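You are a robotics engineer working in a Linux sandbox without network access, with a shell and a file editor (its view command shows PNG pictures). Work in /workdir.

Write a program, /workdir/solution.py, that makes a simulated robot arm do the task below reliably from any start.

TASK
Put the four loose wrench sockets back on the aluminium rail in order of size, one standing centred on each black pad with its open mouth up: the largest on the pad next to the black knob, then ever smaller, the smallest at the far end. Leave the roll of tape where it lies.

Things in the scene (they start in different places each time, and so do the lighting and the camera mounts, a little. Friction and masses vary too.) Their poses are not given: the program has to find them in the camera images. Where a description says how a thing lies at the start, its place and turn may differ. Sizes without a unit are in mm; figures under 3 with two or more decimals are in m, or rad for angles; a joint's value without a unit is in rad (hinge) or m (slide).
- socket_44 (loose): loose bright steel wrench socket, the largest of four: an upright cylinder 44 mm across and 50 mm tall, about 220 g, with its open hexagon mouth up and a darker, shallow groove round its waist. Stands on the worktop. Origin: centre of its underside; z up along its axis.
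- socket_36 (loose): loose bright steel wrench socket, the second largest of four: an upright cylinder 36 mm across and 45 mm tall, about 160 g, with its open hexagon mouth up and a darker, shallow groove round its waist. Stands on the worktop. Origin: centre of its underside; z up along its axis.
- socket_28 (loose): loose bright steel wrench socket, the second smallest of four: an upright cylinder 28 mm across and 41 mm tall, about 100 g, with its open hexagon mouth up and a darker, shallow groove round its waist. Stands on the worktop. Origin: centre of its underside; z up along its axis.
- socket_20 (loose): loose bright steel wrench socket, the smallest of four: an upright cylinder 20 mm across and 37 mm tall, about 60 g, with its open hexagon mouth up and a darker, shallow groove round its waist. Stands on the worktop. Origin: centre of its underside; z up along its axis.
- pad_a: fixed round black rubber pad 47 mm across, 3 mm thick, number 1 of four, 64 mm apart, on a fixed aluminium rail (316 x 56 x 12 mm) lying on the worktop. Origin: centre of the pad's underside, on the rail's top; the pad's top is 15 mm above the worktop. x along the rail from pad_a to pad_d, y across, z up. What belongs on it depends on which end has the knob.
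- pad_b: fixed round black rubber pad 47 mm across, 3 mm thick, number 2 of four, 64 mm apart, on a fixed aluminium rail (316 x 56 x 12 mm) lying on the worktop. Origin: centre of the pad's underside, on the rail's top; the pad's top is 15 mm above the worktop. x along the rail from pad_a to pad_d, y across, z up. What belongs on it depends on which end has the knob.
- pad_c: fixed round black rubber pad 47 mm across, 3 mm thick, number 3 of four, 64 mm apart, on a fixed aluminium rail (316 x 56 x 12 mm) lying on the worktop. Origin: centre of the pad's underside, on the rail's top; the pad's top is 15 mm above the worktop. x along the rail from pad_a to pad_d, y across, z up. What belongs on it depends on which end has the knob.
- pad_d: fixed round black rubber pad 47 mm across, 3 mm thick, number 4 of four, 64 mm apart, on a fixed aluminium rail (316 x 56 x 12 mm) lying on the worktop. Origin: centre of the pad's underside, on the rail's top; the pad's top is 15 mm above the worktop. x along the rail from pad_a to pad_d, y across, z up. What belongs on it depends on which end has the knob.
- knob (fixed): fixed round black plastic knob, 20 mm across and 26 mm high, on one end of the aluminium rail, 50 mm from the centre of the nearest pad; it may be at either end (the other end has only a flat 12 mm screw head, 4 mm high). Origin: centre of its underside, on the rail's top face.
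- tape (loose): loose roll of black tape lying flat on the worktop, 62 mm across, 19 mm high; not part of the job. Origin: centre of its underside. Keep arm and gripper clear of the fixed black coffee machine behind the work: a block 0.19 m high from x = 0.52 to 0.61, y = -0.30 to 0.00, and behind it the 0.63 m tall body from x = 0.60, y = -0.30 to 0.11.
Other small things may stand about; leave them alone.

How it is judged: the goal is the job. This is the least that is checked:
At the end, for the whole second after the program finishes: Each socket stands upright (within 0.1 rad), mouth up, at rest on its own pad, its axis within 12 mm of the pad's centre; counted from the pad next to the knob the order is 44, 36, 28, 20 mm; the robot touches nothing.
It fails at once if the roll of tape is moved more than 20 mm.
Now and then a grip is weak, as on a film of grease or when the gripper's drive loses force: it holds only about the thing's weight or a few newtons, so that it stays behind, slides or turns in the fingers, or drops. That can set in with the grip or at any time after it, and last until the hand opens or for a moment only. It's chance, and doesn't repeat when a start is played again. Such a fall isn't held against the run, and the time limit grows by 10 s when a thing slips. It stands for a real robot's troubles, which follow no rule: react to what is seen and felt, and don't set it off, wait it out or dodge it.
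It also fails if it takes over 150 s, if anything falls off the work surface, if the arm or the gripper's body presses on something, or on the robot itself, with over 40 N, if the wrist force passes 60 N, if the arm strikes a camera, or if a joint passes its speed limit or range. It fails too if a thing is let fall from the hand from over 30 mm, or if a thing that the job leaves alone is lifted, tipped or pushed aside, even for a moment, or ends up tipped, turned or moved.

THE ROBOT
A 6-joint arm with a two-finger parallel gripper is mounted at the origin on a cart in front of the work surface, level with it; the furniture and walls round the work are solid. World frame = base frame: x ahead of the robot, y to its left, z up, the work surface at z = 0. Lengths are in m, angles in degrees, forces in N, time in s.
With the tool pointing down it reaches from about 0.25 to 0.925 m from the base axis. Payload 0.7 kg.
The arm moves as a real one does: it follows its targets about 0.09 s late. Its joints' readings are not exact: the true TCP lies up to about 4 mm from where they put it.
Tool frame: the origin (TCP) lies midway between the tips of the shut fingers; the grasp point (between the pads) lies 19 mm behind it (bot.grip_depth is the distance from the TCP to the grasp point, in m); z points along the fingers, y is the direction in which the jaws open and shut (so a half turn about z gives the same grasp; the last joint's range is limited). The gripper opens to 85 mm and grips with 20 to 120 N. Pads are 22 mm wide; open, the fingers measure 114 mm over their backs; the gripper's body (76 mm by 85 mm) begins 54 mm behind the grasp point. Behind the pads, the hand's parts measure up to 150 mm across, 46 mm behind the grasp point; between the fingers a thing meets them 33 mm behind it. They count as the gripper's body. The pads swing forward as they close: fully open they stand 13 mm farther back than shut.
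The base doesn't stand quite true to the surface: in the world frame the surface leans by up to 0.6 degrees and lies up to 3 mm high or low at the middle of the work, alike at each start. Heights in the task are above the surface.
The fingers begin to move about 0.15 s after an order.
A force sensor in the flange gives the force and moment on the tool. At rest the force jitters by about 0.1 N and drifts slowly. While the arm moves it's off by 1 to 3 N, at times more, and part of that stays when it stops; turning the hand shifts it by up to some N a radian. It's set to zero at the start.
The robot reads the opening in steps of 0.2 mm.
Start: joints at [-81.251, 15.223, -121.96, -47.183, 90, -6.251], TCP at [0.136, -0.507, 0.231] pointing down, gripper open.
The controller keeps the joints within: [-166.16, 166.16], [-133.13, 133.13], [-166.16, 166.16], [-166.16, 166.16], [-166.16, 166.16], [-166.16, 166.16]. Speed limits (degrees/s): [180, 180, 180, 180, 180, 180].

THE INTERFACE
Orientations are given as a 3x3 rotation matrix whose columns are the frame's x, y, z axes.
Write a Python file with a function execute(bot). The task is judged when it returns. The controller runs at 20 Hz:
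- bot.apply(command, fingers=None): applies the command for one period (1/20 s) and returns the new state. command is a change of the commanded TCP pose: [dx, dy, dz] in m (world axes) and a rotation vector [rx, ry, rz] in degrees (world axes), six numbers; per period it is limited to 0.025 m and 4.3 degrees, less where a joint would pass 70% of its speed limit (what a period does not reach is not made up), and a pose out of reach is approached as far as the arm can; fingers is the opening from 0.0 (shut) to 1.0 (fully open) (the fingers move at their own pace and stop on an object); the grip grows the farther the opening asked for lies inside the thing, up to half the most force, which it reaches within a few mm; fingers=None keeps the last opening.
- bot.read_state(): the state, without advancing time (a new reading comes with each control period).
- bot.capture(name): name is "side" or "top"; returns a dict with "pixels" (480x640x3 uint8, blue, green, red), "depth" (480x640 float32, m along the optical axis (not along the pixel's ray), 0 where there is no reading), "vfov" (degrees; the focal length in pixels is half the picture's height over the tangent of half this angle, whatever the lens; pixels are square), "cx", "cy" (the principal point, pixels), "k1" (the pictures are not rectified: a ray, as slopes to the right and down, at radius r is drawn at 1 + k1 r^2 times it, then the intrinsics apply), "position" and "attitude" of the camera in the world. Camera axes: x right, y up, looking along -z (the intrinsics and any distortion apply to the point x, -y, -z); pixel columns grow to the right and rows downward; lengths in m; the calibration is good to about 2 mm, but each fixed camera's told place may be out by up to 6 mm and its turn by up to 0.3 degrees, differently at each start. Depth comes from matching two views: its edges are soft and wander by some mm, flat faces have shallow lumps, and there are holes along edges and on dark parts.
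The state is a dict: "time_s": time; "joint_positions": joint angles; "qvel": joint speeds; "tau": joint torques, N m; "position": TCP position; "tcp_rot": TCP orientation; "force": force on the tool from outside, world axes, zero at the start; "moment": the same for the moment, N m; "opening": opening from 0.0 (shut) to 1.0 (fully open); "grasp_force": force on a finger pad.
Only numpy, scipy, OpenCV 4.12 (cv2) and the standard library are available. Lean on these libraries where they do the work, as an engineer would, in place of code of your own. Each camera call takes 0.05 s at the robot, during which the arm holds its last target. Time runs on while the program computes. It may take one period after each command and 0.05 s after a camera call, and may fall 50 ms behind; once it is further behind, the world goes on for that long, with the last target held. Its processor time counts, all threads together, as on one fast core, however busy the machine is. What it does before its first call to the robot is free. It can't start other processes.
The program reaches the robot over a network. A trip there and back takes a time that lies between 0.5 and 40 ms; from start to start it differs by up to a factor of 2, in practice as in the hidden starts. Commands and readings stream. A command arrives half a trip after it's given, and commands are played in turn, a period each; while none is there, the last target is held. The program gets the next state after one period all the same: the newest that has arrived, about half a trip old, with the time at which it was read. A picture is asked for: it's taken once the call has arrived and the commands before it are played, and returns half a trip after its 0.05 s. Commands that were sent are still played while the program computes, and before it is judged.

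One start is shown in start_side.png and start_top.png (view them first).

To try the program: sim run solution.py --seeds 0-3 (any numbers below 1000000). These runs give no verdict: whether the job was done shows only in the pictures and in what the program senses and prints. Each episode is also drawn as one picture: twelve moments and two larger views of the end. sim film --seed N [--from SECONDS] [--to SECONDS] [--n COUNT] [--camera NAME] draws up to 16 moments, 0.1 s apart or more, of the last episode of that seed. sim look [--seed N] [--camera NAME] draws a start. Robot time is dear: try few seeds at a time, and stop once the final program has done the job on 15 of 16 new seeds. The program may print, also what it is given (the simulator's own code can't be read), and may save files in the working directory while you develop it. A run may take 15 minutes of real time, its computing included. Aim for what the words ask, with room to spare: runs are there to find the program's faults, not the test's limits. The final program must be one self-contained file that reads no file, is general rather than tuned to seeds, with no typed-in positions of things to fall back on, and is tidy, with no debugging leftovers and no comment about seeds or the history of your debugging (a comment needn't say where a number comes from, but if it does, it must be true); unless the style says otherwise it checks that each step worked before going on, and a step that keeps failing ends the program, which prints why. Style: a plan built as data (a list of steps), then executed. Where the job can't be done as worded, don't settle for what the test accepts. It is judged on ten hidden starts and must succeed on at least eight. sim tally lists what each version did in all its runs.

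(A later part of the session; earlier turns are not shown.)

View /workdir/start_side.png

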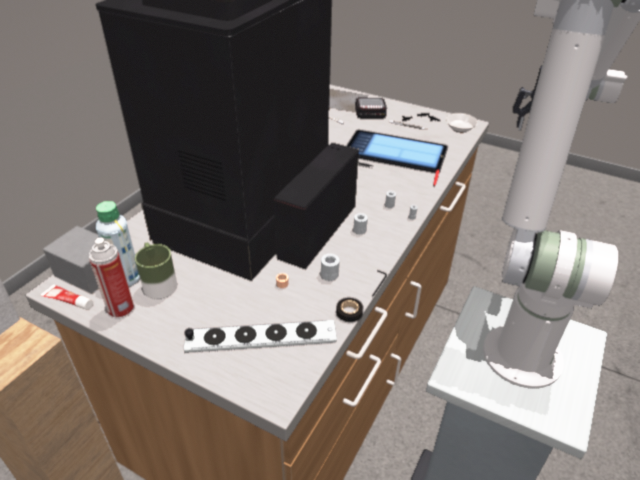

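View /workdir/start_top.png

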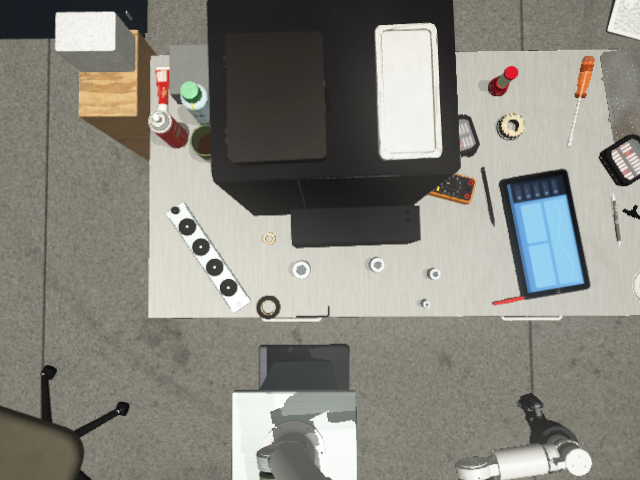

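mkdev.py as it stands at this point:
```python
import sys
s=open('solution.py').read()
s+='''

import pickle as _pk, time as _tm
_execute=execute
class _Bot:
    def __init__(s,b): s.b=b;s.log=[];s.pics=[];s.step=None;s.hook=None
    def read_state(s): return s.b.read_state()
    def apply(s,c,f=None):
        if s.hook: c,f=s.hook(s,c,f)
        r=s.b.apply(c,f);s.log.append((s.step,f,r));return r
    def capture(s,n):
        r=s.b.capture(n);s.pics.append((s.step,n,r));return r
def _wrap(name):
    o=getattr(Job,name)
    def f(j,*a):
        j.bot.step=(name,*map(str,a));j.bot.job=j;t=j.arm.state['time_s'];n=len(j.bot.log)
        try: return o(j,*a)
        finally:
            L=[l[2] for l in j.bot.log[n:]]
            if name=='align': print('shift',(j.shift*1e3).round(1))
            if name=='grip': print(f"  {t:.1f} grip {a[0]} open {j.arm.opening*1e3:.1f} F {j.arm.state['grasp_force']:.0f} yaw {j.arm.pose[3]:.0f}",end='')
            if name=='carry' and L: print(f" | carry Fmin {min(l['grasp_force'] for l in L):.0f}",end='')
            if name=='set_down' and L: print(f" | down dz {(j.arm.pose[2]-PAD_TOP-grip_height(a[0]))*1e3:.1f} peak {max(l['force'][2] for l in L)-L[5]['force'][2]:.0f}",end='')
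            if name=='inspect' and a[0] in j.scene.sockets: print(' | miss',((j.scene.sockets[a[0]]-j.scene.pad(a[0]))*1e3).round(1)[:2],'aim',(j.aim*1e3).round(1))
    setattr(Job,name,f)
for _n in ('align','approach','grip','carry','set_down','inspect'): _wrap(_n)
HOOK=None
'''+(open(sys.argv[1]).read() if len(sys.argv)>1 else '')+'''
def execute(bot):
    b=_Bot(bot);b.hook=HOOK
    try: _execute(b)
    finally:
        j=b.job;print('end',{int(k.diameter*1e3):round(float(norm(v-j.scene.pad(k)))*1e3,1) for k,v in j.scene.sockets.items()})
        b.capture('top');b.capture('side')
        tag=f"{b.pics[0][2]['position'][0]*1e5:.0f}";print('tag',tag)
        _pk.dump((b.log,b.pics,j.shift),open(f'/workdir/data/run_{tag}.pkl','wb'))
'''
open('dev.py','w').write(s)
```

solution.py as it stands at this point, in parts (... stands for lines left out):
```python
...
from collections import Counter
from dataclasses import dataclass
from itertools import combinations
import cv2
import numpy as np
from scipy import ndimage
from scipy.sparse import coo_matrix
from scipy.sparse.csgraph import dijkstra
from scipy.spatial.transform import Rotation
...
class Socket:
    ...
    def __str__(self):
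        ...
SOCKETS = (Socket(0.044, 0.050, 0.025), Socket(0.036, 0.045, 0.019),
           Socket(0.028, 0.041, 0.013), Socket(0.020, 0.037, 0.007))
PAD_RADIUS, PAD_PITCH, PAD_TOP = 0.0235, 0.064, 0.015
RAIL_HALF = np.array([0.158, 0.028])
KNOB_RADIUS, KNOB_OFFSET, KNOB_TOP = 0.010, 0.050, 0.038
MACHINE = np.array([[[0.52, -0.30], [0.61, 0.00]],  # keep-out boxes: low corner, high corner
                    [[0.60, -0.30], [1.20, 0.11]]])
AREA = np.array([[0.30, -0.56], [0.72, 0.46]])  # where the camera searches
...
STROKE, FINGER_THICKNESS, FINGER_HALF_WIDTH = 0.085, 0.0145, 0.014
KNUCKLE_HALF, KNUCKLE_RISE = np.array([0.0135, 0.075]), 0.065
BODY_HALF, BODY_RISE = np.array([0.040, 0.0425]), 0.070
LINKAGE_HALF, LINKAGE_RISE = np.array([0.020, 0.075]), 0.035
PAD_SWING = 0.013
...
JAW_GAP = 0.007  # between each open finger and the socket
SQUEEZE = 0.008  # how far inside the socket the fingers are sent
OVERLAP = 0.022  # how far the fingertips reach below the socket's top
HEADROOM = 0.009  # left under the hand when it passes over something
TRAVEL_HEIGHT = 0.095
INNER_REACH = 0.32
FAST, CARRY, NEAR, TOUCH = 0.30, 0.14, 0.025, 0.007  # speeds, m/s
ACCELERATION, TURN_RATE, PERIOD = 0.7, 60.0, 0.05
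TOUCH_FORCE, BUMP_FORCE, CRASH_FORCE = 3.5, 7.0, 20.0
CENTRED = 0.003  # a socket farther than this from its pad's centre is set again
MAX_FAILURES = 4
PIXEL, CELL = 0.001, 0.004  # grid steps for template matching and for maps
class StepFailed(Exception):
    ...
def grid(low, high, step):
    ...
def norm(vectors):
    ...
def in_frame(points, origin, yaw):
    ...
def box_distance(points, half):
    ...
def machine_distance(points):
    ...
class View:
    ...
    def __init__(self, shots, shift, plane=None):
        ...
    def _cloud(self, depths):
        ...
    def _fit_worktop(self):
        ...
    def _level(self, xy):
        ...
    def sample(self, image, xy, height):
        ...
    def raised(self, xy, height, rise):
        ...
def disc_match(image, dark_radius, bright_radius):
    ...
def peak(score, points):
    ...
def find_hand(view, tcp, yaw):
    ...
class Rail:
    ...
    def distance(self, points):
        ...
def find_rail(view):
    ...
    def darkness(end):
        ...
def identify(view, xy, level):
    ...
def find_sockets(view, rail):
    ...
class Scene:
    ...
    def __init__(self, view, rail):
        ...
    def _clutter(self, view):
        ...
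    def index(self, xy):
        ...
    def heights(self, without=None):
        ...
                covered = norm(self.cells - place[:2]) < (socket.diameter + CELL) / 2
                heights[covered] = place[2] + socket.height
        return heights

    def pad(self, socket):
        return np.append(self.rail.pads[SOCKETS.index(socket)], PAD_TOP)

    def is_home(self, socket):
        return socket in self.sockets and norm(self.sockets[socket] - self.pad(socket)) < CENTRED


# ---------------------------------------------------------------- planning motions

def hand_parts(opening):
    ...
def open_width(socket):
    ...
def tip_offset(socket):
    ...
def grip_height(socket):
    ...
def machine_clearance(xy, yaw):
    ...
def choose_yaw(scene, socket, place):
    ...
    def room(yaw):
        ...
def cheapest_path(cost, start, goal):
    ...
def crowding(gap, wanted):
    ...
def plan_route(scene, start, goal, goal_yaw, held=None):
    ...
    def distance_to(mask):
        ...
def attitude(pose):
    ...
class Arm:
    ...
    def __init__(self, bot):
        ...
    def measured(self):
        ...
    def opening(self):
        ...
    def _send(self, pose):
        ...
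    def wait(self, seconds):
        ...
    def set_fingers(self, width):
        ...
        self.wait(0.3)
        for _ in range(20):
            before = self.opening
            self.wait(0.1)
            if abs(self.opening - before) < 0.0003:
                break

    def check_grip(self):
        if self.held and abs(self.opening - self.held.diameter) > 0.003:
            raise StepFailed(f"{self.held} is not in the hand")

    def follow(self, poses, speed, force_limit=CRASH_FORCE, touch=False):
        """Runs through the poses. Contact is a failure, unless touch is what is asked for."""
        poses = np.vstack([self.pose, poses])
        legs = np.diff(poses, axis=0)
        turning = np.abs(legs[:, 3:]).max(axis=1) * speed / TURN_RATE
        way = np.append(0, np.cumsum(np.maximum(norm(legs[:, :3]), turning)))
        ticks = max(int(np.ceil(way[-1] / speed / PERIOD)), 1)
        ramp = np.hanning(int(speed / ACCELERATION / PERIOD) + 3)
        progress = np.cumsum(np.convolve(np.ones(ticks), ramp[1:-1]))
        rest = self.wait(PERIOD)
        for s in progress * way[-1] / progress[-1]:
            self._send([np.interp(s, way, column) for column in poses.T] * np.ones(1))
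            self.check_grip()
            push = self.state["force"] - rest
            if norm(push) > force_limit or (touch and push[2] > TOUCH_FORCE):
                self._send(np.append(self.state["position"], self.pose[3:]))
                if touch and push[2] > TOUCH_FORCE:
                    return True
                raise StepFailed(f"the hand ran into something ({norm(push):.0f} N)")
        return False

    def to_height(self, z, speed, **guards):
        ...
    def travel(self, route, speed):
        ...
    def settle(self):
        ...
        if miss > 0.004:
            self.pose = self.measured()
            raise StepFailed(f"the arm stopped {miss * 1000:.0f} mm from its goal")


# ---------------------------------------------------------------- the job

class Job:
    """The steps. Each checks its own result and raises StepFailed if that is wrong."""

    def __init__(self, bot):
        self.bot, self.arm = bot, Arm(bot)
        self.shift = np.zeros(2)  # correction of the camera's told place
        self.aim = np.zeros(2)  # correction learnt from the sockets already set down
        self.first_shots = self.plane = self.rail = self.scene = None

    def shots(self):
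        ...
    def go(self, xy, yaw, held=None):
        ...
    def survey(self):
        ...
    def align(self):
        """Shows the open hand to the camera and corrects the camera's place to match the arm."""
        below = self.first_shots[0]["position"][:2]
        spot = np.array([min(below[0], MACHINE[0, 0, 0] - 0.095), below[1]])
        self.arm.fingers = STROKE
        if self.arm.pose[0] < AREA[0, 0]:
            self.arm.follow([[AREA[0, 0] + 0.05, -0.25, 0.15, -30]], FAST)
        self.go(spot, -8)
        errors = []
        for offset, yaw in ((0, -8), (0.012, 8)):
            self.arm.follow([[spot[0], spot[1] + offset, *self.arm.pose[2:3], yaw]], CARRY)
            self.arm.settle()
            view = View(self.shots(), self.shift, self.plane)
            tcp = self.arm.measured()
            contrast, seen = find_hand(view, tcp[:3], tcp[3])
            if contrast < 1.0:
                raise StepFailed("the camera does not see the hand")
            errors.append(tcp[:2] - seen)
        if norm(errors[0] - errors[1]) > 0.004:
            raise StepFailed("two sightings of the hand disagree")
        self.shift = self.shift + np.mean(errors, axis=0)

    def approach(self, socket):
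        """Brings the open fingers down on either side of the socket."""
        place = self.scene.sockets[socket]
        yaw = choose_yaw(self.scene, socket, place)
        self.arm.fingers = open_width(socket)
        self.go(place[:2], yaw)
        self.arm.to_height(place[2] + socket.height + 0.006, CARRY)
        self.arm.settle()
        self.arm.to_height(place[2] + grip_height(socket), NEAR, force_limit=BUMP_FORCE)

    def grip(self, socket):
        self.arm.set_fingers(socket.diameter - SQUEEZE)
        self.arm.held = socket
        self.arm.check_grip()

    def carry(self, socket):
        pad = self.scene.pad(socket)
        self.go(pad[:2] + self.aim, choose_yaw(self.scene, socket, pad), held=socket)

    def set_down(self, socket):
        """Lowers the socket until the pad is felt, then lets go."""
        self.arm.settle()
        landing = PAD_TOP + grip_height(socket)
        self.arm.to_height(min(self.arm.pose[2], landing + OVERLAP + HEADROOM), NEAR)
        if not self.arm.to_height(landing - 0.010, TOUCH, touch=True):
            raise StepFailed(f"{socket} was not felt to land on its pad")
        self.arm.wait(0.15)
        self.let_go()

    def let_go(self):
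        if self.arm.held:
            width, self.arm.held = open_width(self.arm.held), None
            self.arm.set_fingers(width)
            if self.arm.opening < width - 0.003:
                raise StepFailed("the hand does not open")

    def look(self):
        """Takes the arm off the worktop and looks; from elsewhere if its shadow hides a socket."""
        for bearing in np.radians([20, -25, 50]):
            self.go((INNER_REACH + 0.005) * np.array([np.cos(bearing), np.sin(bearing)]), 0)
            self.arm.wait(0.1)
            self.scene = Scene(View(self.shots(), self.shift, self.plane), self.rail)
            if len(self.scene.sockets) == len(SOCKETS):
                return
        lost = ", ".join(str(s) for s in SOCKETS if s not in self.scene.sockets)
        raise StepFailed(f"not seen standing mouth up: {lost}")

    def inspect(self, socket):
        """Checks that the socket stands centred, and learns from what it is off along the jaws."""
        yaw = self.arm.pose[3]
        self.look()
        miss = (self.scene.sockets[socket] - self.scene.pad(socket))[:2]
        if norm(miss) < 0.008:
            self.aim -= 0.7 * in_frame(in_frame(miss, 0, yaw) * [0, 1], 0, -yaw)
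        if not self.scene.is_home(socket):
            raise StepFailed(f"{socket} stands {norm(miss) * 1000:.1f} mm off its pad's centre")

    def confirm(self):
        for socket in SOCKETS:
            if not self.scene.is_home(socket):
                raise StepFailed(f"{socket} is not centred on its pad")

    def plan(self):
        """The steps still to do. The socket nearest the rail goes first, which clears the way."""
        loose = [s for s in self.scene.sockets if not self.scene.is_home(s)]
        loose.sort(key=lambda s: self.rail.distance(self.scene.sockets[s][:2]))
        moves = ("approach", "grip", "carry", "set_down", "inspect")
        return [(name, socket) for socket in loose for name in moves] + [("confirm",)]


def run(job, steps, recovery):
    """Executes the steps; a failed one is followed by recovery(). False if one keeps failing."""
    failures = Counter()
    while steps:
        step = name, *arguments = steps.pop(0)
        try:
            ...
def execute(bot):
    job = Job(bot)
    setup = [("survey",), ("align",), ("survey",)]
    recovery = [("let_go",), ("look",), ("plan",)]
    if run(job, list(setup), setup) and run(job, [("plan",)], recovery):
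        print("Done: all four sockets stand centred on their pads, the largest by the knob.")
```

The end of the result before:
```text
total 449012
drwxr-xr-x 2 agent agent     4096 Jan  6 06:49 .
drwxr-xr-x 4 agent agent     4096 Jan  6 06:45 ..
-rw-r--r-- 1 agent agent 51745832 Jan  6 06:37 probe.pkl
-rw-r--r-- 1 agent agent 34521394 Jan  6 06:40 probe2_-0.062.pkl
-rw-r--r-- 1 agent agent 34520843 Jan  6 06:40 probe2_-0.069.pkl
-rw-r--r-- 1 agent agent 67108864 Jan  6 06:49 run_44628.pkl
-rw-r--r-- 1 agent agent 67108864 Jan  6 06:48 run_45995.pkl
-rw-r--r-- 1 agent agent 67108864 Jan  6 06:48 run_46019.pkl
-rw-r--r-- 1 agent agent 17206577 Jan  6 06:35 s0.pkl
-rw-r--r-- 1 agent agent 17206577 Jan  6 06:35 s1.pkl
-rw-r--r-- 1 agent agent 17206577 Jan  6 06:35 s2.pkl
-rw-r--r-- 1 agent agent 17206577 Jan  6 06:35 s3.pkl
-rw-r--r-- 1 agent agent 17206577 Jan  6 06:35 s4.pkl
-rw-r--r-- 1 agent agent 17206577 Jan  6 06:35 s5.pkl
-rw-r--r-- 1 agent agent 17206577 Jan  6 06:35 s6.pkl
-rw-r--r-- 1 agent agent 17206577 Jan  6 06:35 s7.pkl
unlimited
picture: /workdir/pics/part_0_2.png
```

```bash
cd /workdir; python3 - <<'E'
s=open('solution.py').read()
def cut(a,b,new):
    global s
    i=s.index(a);j=s.index(b,i);s=s[:i]+new+s[j:]
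def rep(a,b):
    global s
    assert s.count(a)==1,a
    s=s.replace(a,b)
rep('''class Job:
''','''class Aim:
    """What is left between camera and arm: a small shift, turn and stretch (Kalman filter)."""

    def __init__(self, centre):
        self.centre = centre
        self.terms = np.zeros(4)
        self.covariance = np.diag([0.001, 0.001, 0.008, 0.003]) ** 2

    def _basis(self, xy):
        x, y = xy - self.centre
        return np.array([[1, 0, -y, x], [0, 1, x, y]])

    def __call__(self, xy):
        """Where to send the arm for a place that the camera sees."""
        return xy + self._basis(xy) @ self.terms

    def learn(self, pick, drop, miss):
        """The jaws centre a socket along their axis; across it, the pick's error is carried over."""
        at_pick, at_drop = (in_frame(self._basis(p[:2]).T, 0, p[3]).T for p in (pick, drop))
        model = np.array([at_drop[0] - at_pick[0], at_drop[1]])
        spread = model @ self.covariance @ model.T + 0.0007 ** 2 * np.eye(2)
        surprise = -in_frame(miss, 0, drop[3])
        if surprise @ np.linalg.solve(spread, surprise) < 12:  # else it has shifted in the hand
            gain = self.covariance @ model.T @ np.linalg.inv(spread)
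            self.terms += gain @ surprise
            self.covariance -= gain @ model @ self.covariance


class Job:
''')
rep('''        self.aim = np.zeros(2)  # correction learnt from the sockets already set down
        self.first_shots = self.plane = self.rail = self.scene = None
''','''        self.first_shots = self.plane = self.rail = self.scene = self.aim = None
        self.pick_pose = self.drop_pose = None
''')
rep('''        self.shift = self.shift + np.mean(errors, axis=0)
''','''        self.shift = self.shift + np.mean(errors, axis=0)
        self.aim = Aim(spot)
''')
rep("self.go(place[:2], yaw)","self.go(self.aim(place[:2]), yaw)")
rep("self.go(pad[:2] + self.aim,","self.go(self.aim(pad[:2]),")
cut("    def check_grip","    def follow",'''    def holds(self, socket):
        return -0.005 < self.opening - socket.diameter < 0.003

''')
rep('''            self.check_grip()
            push''','''            if self.held and not self.holds(self.held):
                raise StepFailed(f"{self.held} has slipped from the hand")
            push''')
cut("    def grip(self","    def carry",'''    def grip(self, socket):
        self.arm.set_fingers(socket.diameter - SQUEEZE)
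        self.pick_pose, force = self.arm.measured(), self.arm.state["grasp_force"]
        if not self.arm.holds(socket) or force < FIRM_GRIP:
            raise StepFailed(f"no firm grip on {socket}: the fingers stand "
                             f"{self.arm.opening * 1000:.0f} mm apart and press with {force:.0f} N")
        self.arm.held = socket

''')
cut("    def set_down","    def plan(self",'''    def set_down(self, socket):
        """Lowers the socket until its pad is felt."""
        self.arm.settle()
        if not self.arm.to_height(PAD_TOP + grip_height(socket) - 0.008, TOUCH, touch=True):
            self.arm.held = None
            raise StepFailed(f"{socket} was not felt to land on its pad")
        self.arm.wait(0.15)
        self.drop_pose, self.arm.held = self.arm.measured(), None

    def release(self, socket=None):
        """Opens the fingers, after putting down whatever they still carry."""
        held, self.arm.held = self.arm.held, None
        if held and self.arm.opening > held.diameter - SQUEEZE + 0.001:
            self.arm.wait(0.3)
            if self.arm.opening > held.diameter - SQUEEZE + 0.001:
                self.arm.to_height(grip_height(held) - 0.005, TOUCH, touch=True)
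        width = min(max(self.arm.fingers + SQUEEZE, self.arm.opening) + 2 * JAW_GAP, STROKE)
        if self.arm.state["grasp_force"] > 1 or held or socket:
            self.arm.set_fingers(width)
            if self.arm.opening < width - 0.003:
                raise StepFailed("the hand does not open")

    def look(self):
        """Takes the arm off the worktop and looks; from elsewhere too if a socket is not seen."""
        scenes = []
        for bearing in np.radians([20, -25, 50]):
            self.go((INNER_REACH + 0.005) * np.array([np.cos(bearing), np.sin(bearing)]), 0)
            self.arm.wait(0.1)
            scenes.append(Scene(View(self.shots(), self.shift, self.plane), self.rail))
            if len(scenes[-1].sockets) == len(SOCKETS):
                break
        self.scene = max(scenes, key=lambda scene: len(scene.sockets))

    def check(self, socket):
        if socket not in self.scene.sockets:
            raise StepFailed(f"{socket} is not seen standing mouth up")
        if not self.is_home(socket):
            miss = norm(self.scene.miss(socket))
            raise StepFailed(f"{socket} stands {miss * 1000:.1f} mm off its pad's centre")

    def inspect(self, socket):
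        """Looks whether the socket stands centred, and learns from what it is off."""
        self.look()
        if socket in self.scene.sockets:
            self.aim.learn(self.pick_pose, self.drop_pose, self.scene.miss(socket))
        self.check(socket)

    def is_home(self, socket):
        return norm(self.scene.miss(socket)) < CENTRED

''')
cut("    def plan(self","def run(",'''    def plan(self):
        """The steps still to do. The socket nearest the rail goes first, which clears the way."""
        loose = [s for s in self.scene.sockets if not self.is_home(s)]
        loose.sort(key=lambda s: self.rail.distance(self.scene.sockets[s][:2]))
        moves = ("approach", "grip", "carry", "set_down", "release", "inspect")
        return [(name, s) for s in loose for name in moves] + [("check", s) for s in SOCKETS]


''')
cut("    def is_home(self, socket):\n        return socket in","\n\n# ------",'''    def miss(self, socket):
        return (self.sockets[socket] - self.pad(socket))[:2]
''')
rep('[("let_go",),','[("release",),')
rep("CENTRED =","FIRM_GRIP = 20.0\nCENTRED =")
open('solution.py','w').write(s)
s=open('mkdev.py').read()
rep("(j.aim*1e3).round(1)","(j.aim.terms*1e3).round(1)")
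rep("r=s.b.capture(n);s.pics.append((s.step,n,r));return r","r=s.b.capture(n);s.pics.append((s.step,n,r));s.pics=s.pics[:4]+s.pics[4:][-14:];return r")
open('mkdev.py','w').write(s)
E
python3 mkdev.py; sim run dev.py --seeds 3-8
```

```text
seed 3: ran (121.96 s, 8.57 s of it while the program computed)
  peaks (forces smoothed over 0.04 s; joint_speed as a share of its limit): {'wrist_N': 11.02, 'joint_speed': 0.47}
  printed:
    shift [-1.4  7.5]
      9.2 grip the 28 mm socket open 26.1 F 59 yaw 5 | carry Fmin 59 | down dz 0.4 peak 12 | miss [2.6 2. ] aim [ 0.4 -1.1  7.9 -3.5]
    20.4 s: inspect failed: the 28 mm socket stands 3.3 mm off its pad's centre
      25.8 grip the 28 mm socket open 26.1 F 60 yaw 22 | carry Fmin 59 | down dz 0.2 peak 4 | miss [-0.   0.3] aim [ 0.4 -1.2  7.6 -3.7]
      39.6 grip the 44 mm socket open 42.3 F 61 yaw 22 | carry Fmin 61 | down dz 1.6 peak 13 | miss [0.3 0.1] aim [ 0.5 -1.2  8.1 -3.8]
      55.5 grip the 36 mm socket open 34.1 F 61 yaw 22 | carry Fmin 60 | down dz 1.9 peak 10 | miss [-0.3 -0.2] aim [ 0.4 -1.2  7.8 -3.5]
      73.4 grip the 20 mm socket open 17.9 F 59 yaw 22 | carry Fmin 59 | down dz 1.5 peak 1092.9 s: inspect failed: the 20 mm socket is not seen standing mouth up
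    99.6 s: check failed: the 20 mm socket is not seen standing mouth up
    106.3 s: check failed: the 20 mm socket is not seen standing mouth up
    113.1 s: check failed: the 20 mm socket is not seen standing mouth up
    119.8 s: check failed: the 20 mm socket is not seen standing mouth up
    Giving up: check failed 4 times.
    end {44: 0.3, 36: 0.4, 28: 0.3}
    tag 46152
seed 4: ran (91.38 s, 3.44 s of it while the program computed)
  peaks (forces smoothed over 0.04 s; joint_speed as a share of its limit): {'wrist_N': 11.38, 'joint_speed': 0.49}
  printed:
    shift [ 4.9 -0.3]
      9.6 grip the 44 mm socket open 42.3 F 61 yaw -0 | carry Fmin 61 | down dz 0.0 peak 7 | miss [ 4.  -0.4] aim [ 0.1 -0.5 10.6 -2.8]
    21.7 s: inspect failed: the 44 mm socket stands 4.0 mm off its pad's centre
      27.4 grip the 44 mm socket open 42.3 F 61 yaw 8 | carry Fmin 61 | down dz 0.6 peak 10 | miss [0.5 0.2] aim [ 0.1 -0.5 10.5 -2.8]
      41.1 grip the 20 mm socket open 18.1 F 59 yaw 8 | carry Fmin 59 | down dz 1.0 peak 13 | miss [ 1.1 -0.6] aim [ 0.1 -0.5 11.7 -2.5]
      56.8 grip the 28 mm socket open 26.1 F 59 yaw 8 | carry Fmin 59 | down dz 1.2 peak 11 | miss [0.6 0.3] aim [ 0.1 -0.6 12.3 -2.7]
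      75.0 grip the 36 mm socket open 34.1 F 61 yaw 8 | carry Fmin 61 | down dz 2.2 peak 10 | miss [-0.8  0.2] aim [ 0.1 -0.5 11.7 -2.9]
    Done: all four sockets stand centred on their pads, the largest by the knob.
    end {36: 0.8, 44: 0.5, 28: 0.7, 20: 1.2}
    tag 46214
seed 5: ran (108.11 s, 4.6 s of it while the program computed)
  peaks (forces smoothed over 0.04 s; joint_speed as a share of its limit): {'wrist_N': 10.39, 'joint_speed': 0.49}
  printed:
    shift [-0.5  1.6]
      9.6 grip the 44 mm socket open 42.3 F 61 yaw 25 | carry Fmin 010.6 s: carry failed: the 44 mm socket has slipped from the hand
      16.8 grip the 44 mm socket open 42.3 F 61 yaw 20 | carry Fmin 61 | down dz 0.5 peak 12 | miss [3.2 1.4] aim [ 0.1 -0.6 12.9 -3.1]
    27.9 s: inspect failed: the 44 mm socket stands 3.5 mm off its pad's centre
      33.0 grip the 44 mm socket open 42.3 F 61 yaw 14 | carry Fmin 61 | down dz 0.6 peak 11 | miss [-0.2  0.5] aim [ 0.2 -0.8 12.8 -3.4]
      45.9 grip the 28 mm socket open 26.1 F 59 yaw 14 | carry Fmin 59 | down dz 0.2 peak 9 | miss [0.4 0.5] aim [ 0.2 -0.8 13.2 -4.1]
      63.3 grip the 36 mm socket open 34.1 F 60 yaw 14 | carry Fmin 064.2 s: carry failed: the 36 mm socket has slipped from the hand
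      72.5 grip the 36 mm socket open 34.1 F 60 yaw 14 | carry Fmin 60 | down dz 1.2 peak 11 | miss [-0.9  0.1] aim [ 0.2 -0.7 12.1 -4.2]
      90.7 grip the 20 mm socket open 17.9 F 59 yaw 14 | carry Fmin 59 | down dz 1.4 peak 7 | miss [-1.6 -0.1] aim [ 0.1 -0.6 11.  -4. ]
    Done: all four sockets stand centred on their pads, the largest by the knob.
    end {44: 0.5, 36: 0.9, 28: 0.6, 20: 1.6}
    tag 43661
seed 6: ran (76.31 s, 2.39 s of it while the program computed)
  peaks (forces smoothed over 0.04 s; joint_speed as a share of its limit): {'wrist_N': 9.87, 'joint_speed': 0.46}
  printed:
    shift [-1.4  5.1]
      9.1 grip the 44 mm socket open 42.3 F 61 yaw 17 | carry Fmin 61 | down dz 1.1 peak 11 | miss [1.6 1.7] aim [ 0.2 -0.7  4.9 -2.4]
      24.6 grip the 28 mm socket open 26.1 F 59 yaw -15 | carry Fmin 59 | down dz 0.4 peak 9 | miss [-0.1  0.8] aim [ 0.2 -0.9  4.5 -3. ]
      42.0 grip the 36 mm socket open 34.1 F 60 yaw 17 | carry Fmin 60 | down dz 1.2 peak 11 | miss [0.4 0.3] aim [ 0.3 -0.8  4.8 -3.4]
      59.4 grip the 20 mm socket open 17.9 F 59 yaw 17 | carry Fmin 59 | down dz 1.1 peak 8 | miss [-0.5 -0.3] aim [ 0.3 -0.9  4.8 -2.8]
    Done: all four sockets stand centred on their pads, the largest by the knob.
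    end {44: 2.3, 36: 0.5, 28: 0.8, 20: 0.6}
    tag 44440
seed 7: ran (91.67 s, 4.03 s of it while the program computed)
  peaks (forces smoothed over 0.04 s; joint_speed as a share of its limit): {'wrist_N': 12.2, 'joint_speed': 0.44}
  printed:
    shift [-2.7  2.2]
      9.6 grip the 36 mm socket open 34.3 F 60 yaw 12 | carry Fmin 60 | down dz -0.1 peak 4 | miss [2.7 1.6] aim [ 0.2 -1.   6.9 -4.1]
    21.2 s: inspect failed: the 36 mm socket stands 3.2 mm off its pad's centre
      26.7 grip the 36 mm socket open 34.1 F 60 yaw 12 | carry Fmin 60 | down dz 0.6 peak 10 | miss [-0.2  0.6] aim [ 0.2 -1.1  6.5 -4.4]
      40.2 grip the 28 mm socket open 26.1 F 59 yaw 12 | carry Fmin 59 | down dz 0.6 peak 10 | miss [-0.1 -0.1] aim [ 0.2 -1.   6.2 -4.4]
      56.6 grip the 20 mm socket open 17.9 F 59 yaw 12 | carry Fmin 59 | down dz 1.4 peak 12 | miss [-0.4 -0.9] aim [ 0.2 -0.7  5.3 -4.6]
      73.6 grip the 44 mm socket open 42.0 F 62 yaw 12 | carry Fmin 62 | down dz 1.5 peak 7 | miss [-0.6  0.5] aim [ 0.2 -0.8  4.8 -4.6]
    Done: all four sockets stand centred on their pads, the largest by the knob.
    end {36: 0.6, 44: 0.8, 28: 0.2, 20: 1.0}
    tag 46127
seed 8: ran (91.48 s, 3.08 s of it while the program computed)
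  peaks (forces smoothed over 0.04 s; joint_speed as a share of its limit): {'wrist_N': 13.71, 'joint_speed': 0.47}
  printed:
    shift [-0.7  4.4]
      9.4 grip the 36 mm socket open 34.3 F 60 yaw 5 | carry Fmin 60 | down dz 0.2 peak 10 | miss [2.8 1.5] aim [ 0.4 -1.   8.2 -4.2]
    20.7 s: inspect failed: the 36 mm socket stands 3.2 mm off its pad's centre
      26.3 grip the 36 mm socket open 34.3 F 60 yaw 28 | carry Fmin 60 | down dz 0.5 peak 10 | miss [0.1 0.1] aim [ 0.4 -1.   8.1 -4.2]
      40.1 grip the 20 mm socket open 18.1 F 59 yaw 28 | carry Fmin 59 | down dz 0.8 peak 13 | miss [1.5 0.2] aim [ 0.4 -1.  10.2 -5.2]
      56.1 grip the 28 mm socket open 26.1 F 59 yaw 28 | carry Fmin 59 | down dz 1.1 peak 11 | miss [-0.4 -0.1] aim [ 0.4 -1.   9.9 -5. ]
      73.9 grip the 44 mm socket open 42.0 F 62 yaw 28 | carry Fmin 62 | down dz 1.9 peak 7 | miss [-1.9 -0.1] aim [ 0.4 -1.   8.4 -4.6]
    Done: all four sockets stand centred on their pads, the largest by the knob.
    end {44: 1.9, 36: 0.2, 28: 0.4, 20: 1.5}
    tag 43547
seed 3 drawn, picture: /workdir/pics/film_21_3.png
seed 4 drawn, picture: /workdir/pics/film_21_4.png
seed 5 drawn, picture: /workdir/pics/film_21_5.png
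seed 6 drawn, picture: /workdir/pics/film_21_6.png
seed 7 drawn, picture: /workdir/pics/film_21_7.png
seed 8 drawn, picture: /workdir/pics/film_21_8.png
6 run
```

```bash
cd /workdir; cat > show.py <<'E'
import pickle,sys
from solution import *
log,pics,shift=pickle.load(open(f'data/run_{sys.argv[1]}.pkl','rb'))
v0=View([p[2] for p in pics[:4]],shift);r=find_rail(v0)
ims=[]
for k in (-14,-10,-6):
    v=View([p[2] for p in pics[k:k+4]],shift,v0.plane);c=r.pads.mean(0)
    g=grid(c-.16,c+.16,.0006);ims.append(v.sample(v.colour,g,.05)[::-1,::-1].astype('u1'))
    print(find_sockets(v,r).keys())
side=cv2.resize(pics[-1][2]['pixels'][240:400,150:400],(1602,1025),interpolation=cv2.INTER_CUBIC)
t=np.hstack(ims);cv2.imwrite('t.png',np.vstack([t,cv2.resize(side,(t.shape[1],1025))]))
E
python3 show.py 46152
```

View /workdir/t.png

```text
dict_keys([Socket(diameter=0.044, height=0.05, mouth=0.025), Socket(diameter=0.036, height=0.045, mouth=0.019), Socket(diameter=0.028, height=0.041, mouth=0.013)])
dict_keys([Socket(diameter=0.044, height=0.05, mouth=0.025), Socket(diameter=0.036, height=0.045, mouth=0.019), Socket(diameter=0.028, height=0.041, mouth=0.013)])
dict_keys([Socket(diameter=0.044, height=0.05, mouth=0.025), Socket(diameter=0.036, height=0.045, mouth=0.019), Socket(diameter=0.028, height=0.041, mouth=0.013)])
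```

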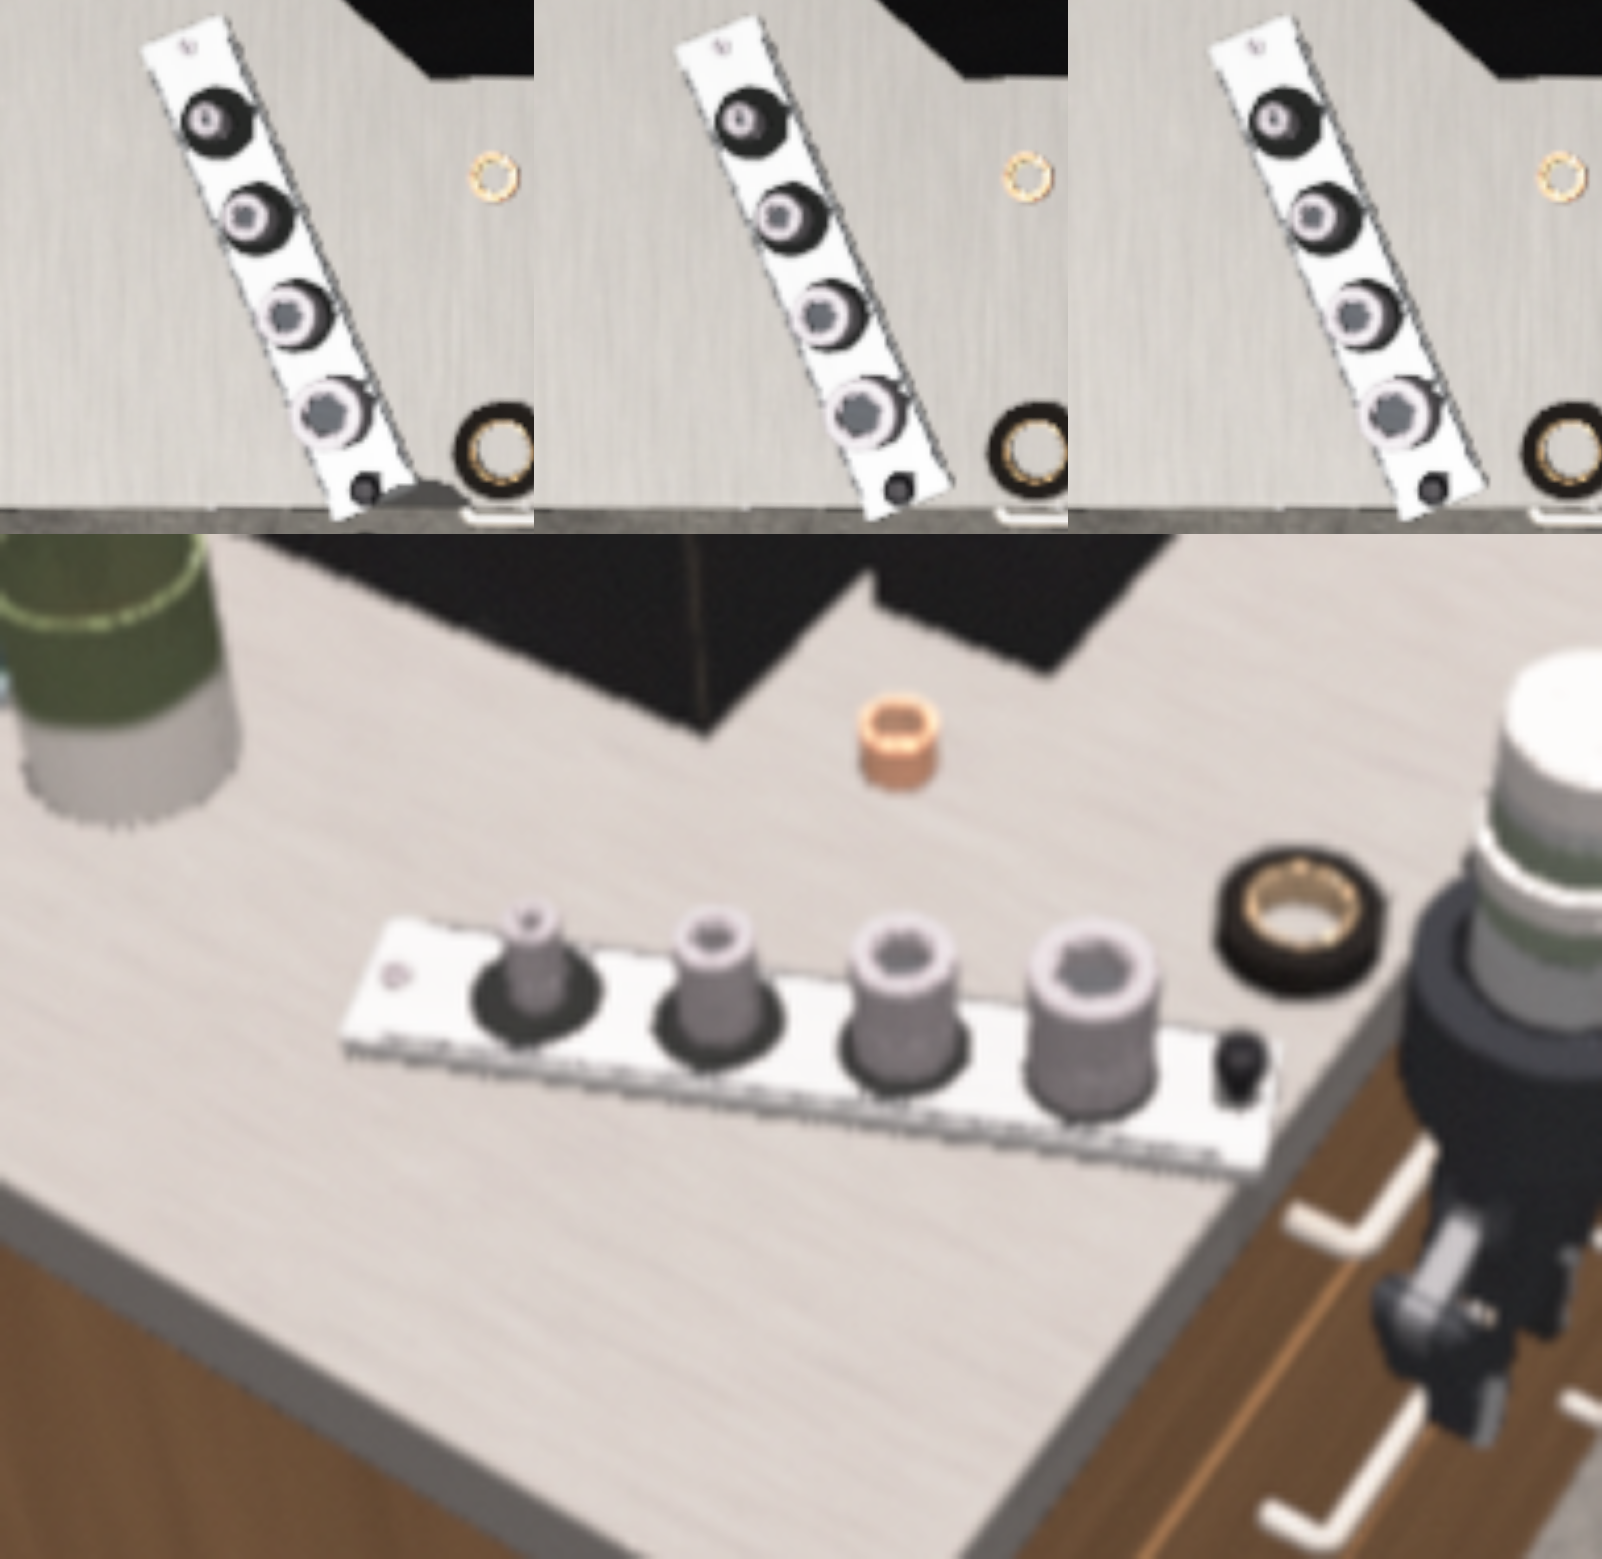

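```bash
cd /workdir; cat > t3.py <<'E'
import pickle,glob,sys
import solution as S
from solution import *
np.set_printoptions(precision=2,suppress=True,linewidth=200)
for f in sorted(glob.glob('data/run_*')):
    log,pics,shift=pickle.load(open(f,'rb'))
    v0=View([p[2] for p in pics[:4]],shift);r=find_rail(v0)
    v=View([p[2] for p in pics[-6:-2]],shift,v0.plane)
    for vv,xy,lv in((v,r.pads[3],.052),(v0,find_sockets(v0,r)[SOCKETS[3]][:2],.037)):
        g=grid(xy-.03,xy+.03,PIXEL);im=vv.sample(vv.grey,g,lv);near=norm(g-xy)<.005
        sc=[(disc_match(im,.0035,b)*near).max() for b in(.0085,.0075,.007,.0065)]
        p=peak(disc_match(im,.0035,.007)*near,g)[1]
        radii, angles = np.arange(0, 0.010, 0.001), np.radians(np.arange(0, 360, 10))
        pol=vv.sample(vv.grey,p + radii[:, None, None] * np.c_[np.cos(angles), np.sin(angles)],lv)
        print(f[-9:-4],np.array(sc),np.median(pol,1).round(),np.quantile(pol,.1,axis=1)[5:8].round(),np.quantile(pol[4:].max(0),.1).round(),(cv2.blur(vv.sample(vv.height,g,lv),(7,7))[30,30]*1e3).round())
E
python3 t3.py
```

```text
43547 [0.86 0.89 0.9  0.9 ] [ 95. 118. 148. 174. 199. 221. 231. 235. 225. 197.] [213. 221. 219.] 222.0 37.0
43547 [0.89 0.91 0.92 0.92] [128. 131. 150. 178. 211. 229. 239. 240. 231. 215.] [218. 230. 230.] 232.0 25.0
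43661 [0.87 0.92 0.92 0.92] [102. 103. 119. 147. 175. 197. 215. 216. 200. 171.] [184. 197. 201.] 202.0 44.0
43661 [0.94 0.94 0.94 0.94] [ 66.  80. 105. 140. 172. 206. 223. 228. 223. 212.] [188. 203. 220.] 223.0 24.0
44440 [0.87 0.89 0.9  0.9 ] [ 82.  87. 105. 135. 160. 179. 189. 189. 179. 155.] [171. 181. 182.] 184.0 34.0
44440 [0.92 0.92 0.93 0.93] [106. 108. 120. 141. 165. 186. 201. 210. 206. 201.] [178. 193. 201.] 205.0 24.0
46127 [0.84 0.89 0.9  0.9 ] [ 94.  96. 112. 135. 157. 175. 188. 185. 170. 144.] [168. 178. 177.] 182.0 35.0
46127 [0.92 0.93 0.93 0.93] [ 89.  91. 102. 123. 150. 173. 185. 190. 185. 178.] [159. 177. 182.] 184.0 26.0
46152 [0.65 0.76 0.78 0.79] [114. 122. 141. 164. 186. 200. 207. 201. 180. 153.] [176. 180. 182.] 183.0 37.0
46152 [0.89 0.9  0.91 0.91] [ 97.  98. 117. 151. 179. 196. 212. 216. 207. 198.] [184. 187. 196.] 202.0 26.0
46214 [0.84 0.9  0.91 0.91] [106. 112. 140. 173. 203. 223. 231. 230. 216. 188.] [206. 219. 216.] 223.0 41.0
46214 [0.89 0.91 0.92 0.92] [131. 136. 153. 179. 202. 224. 236. 237. 229. 221.] [216. 228. 227.] 231.0 22.0
```

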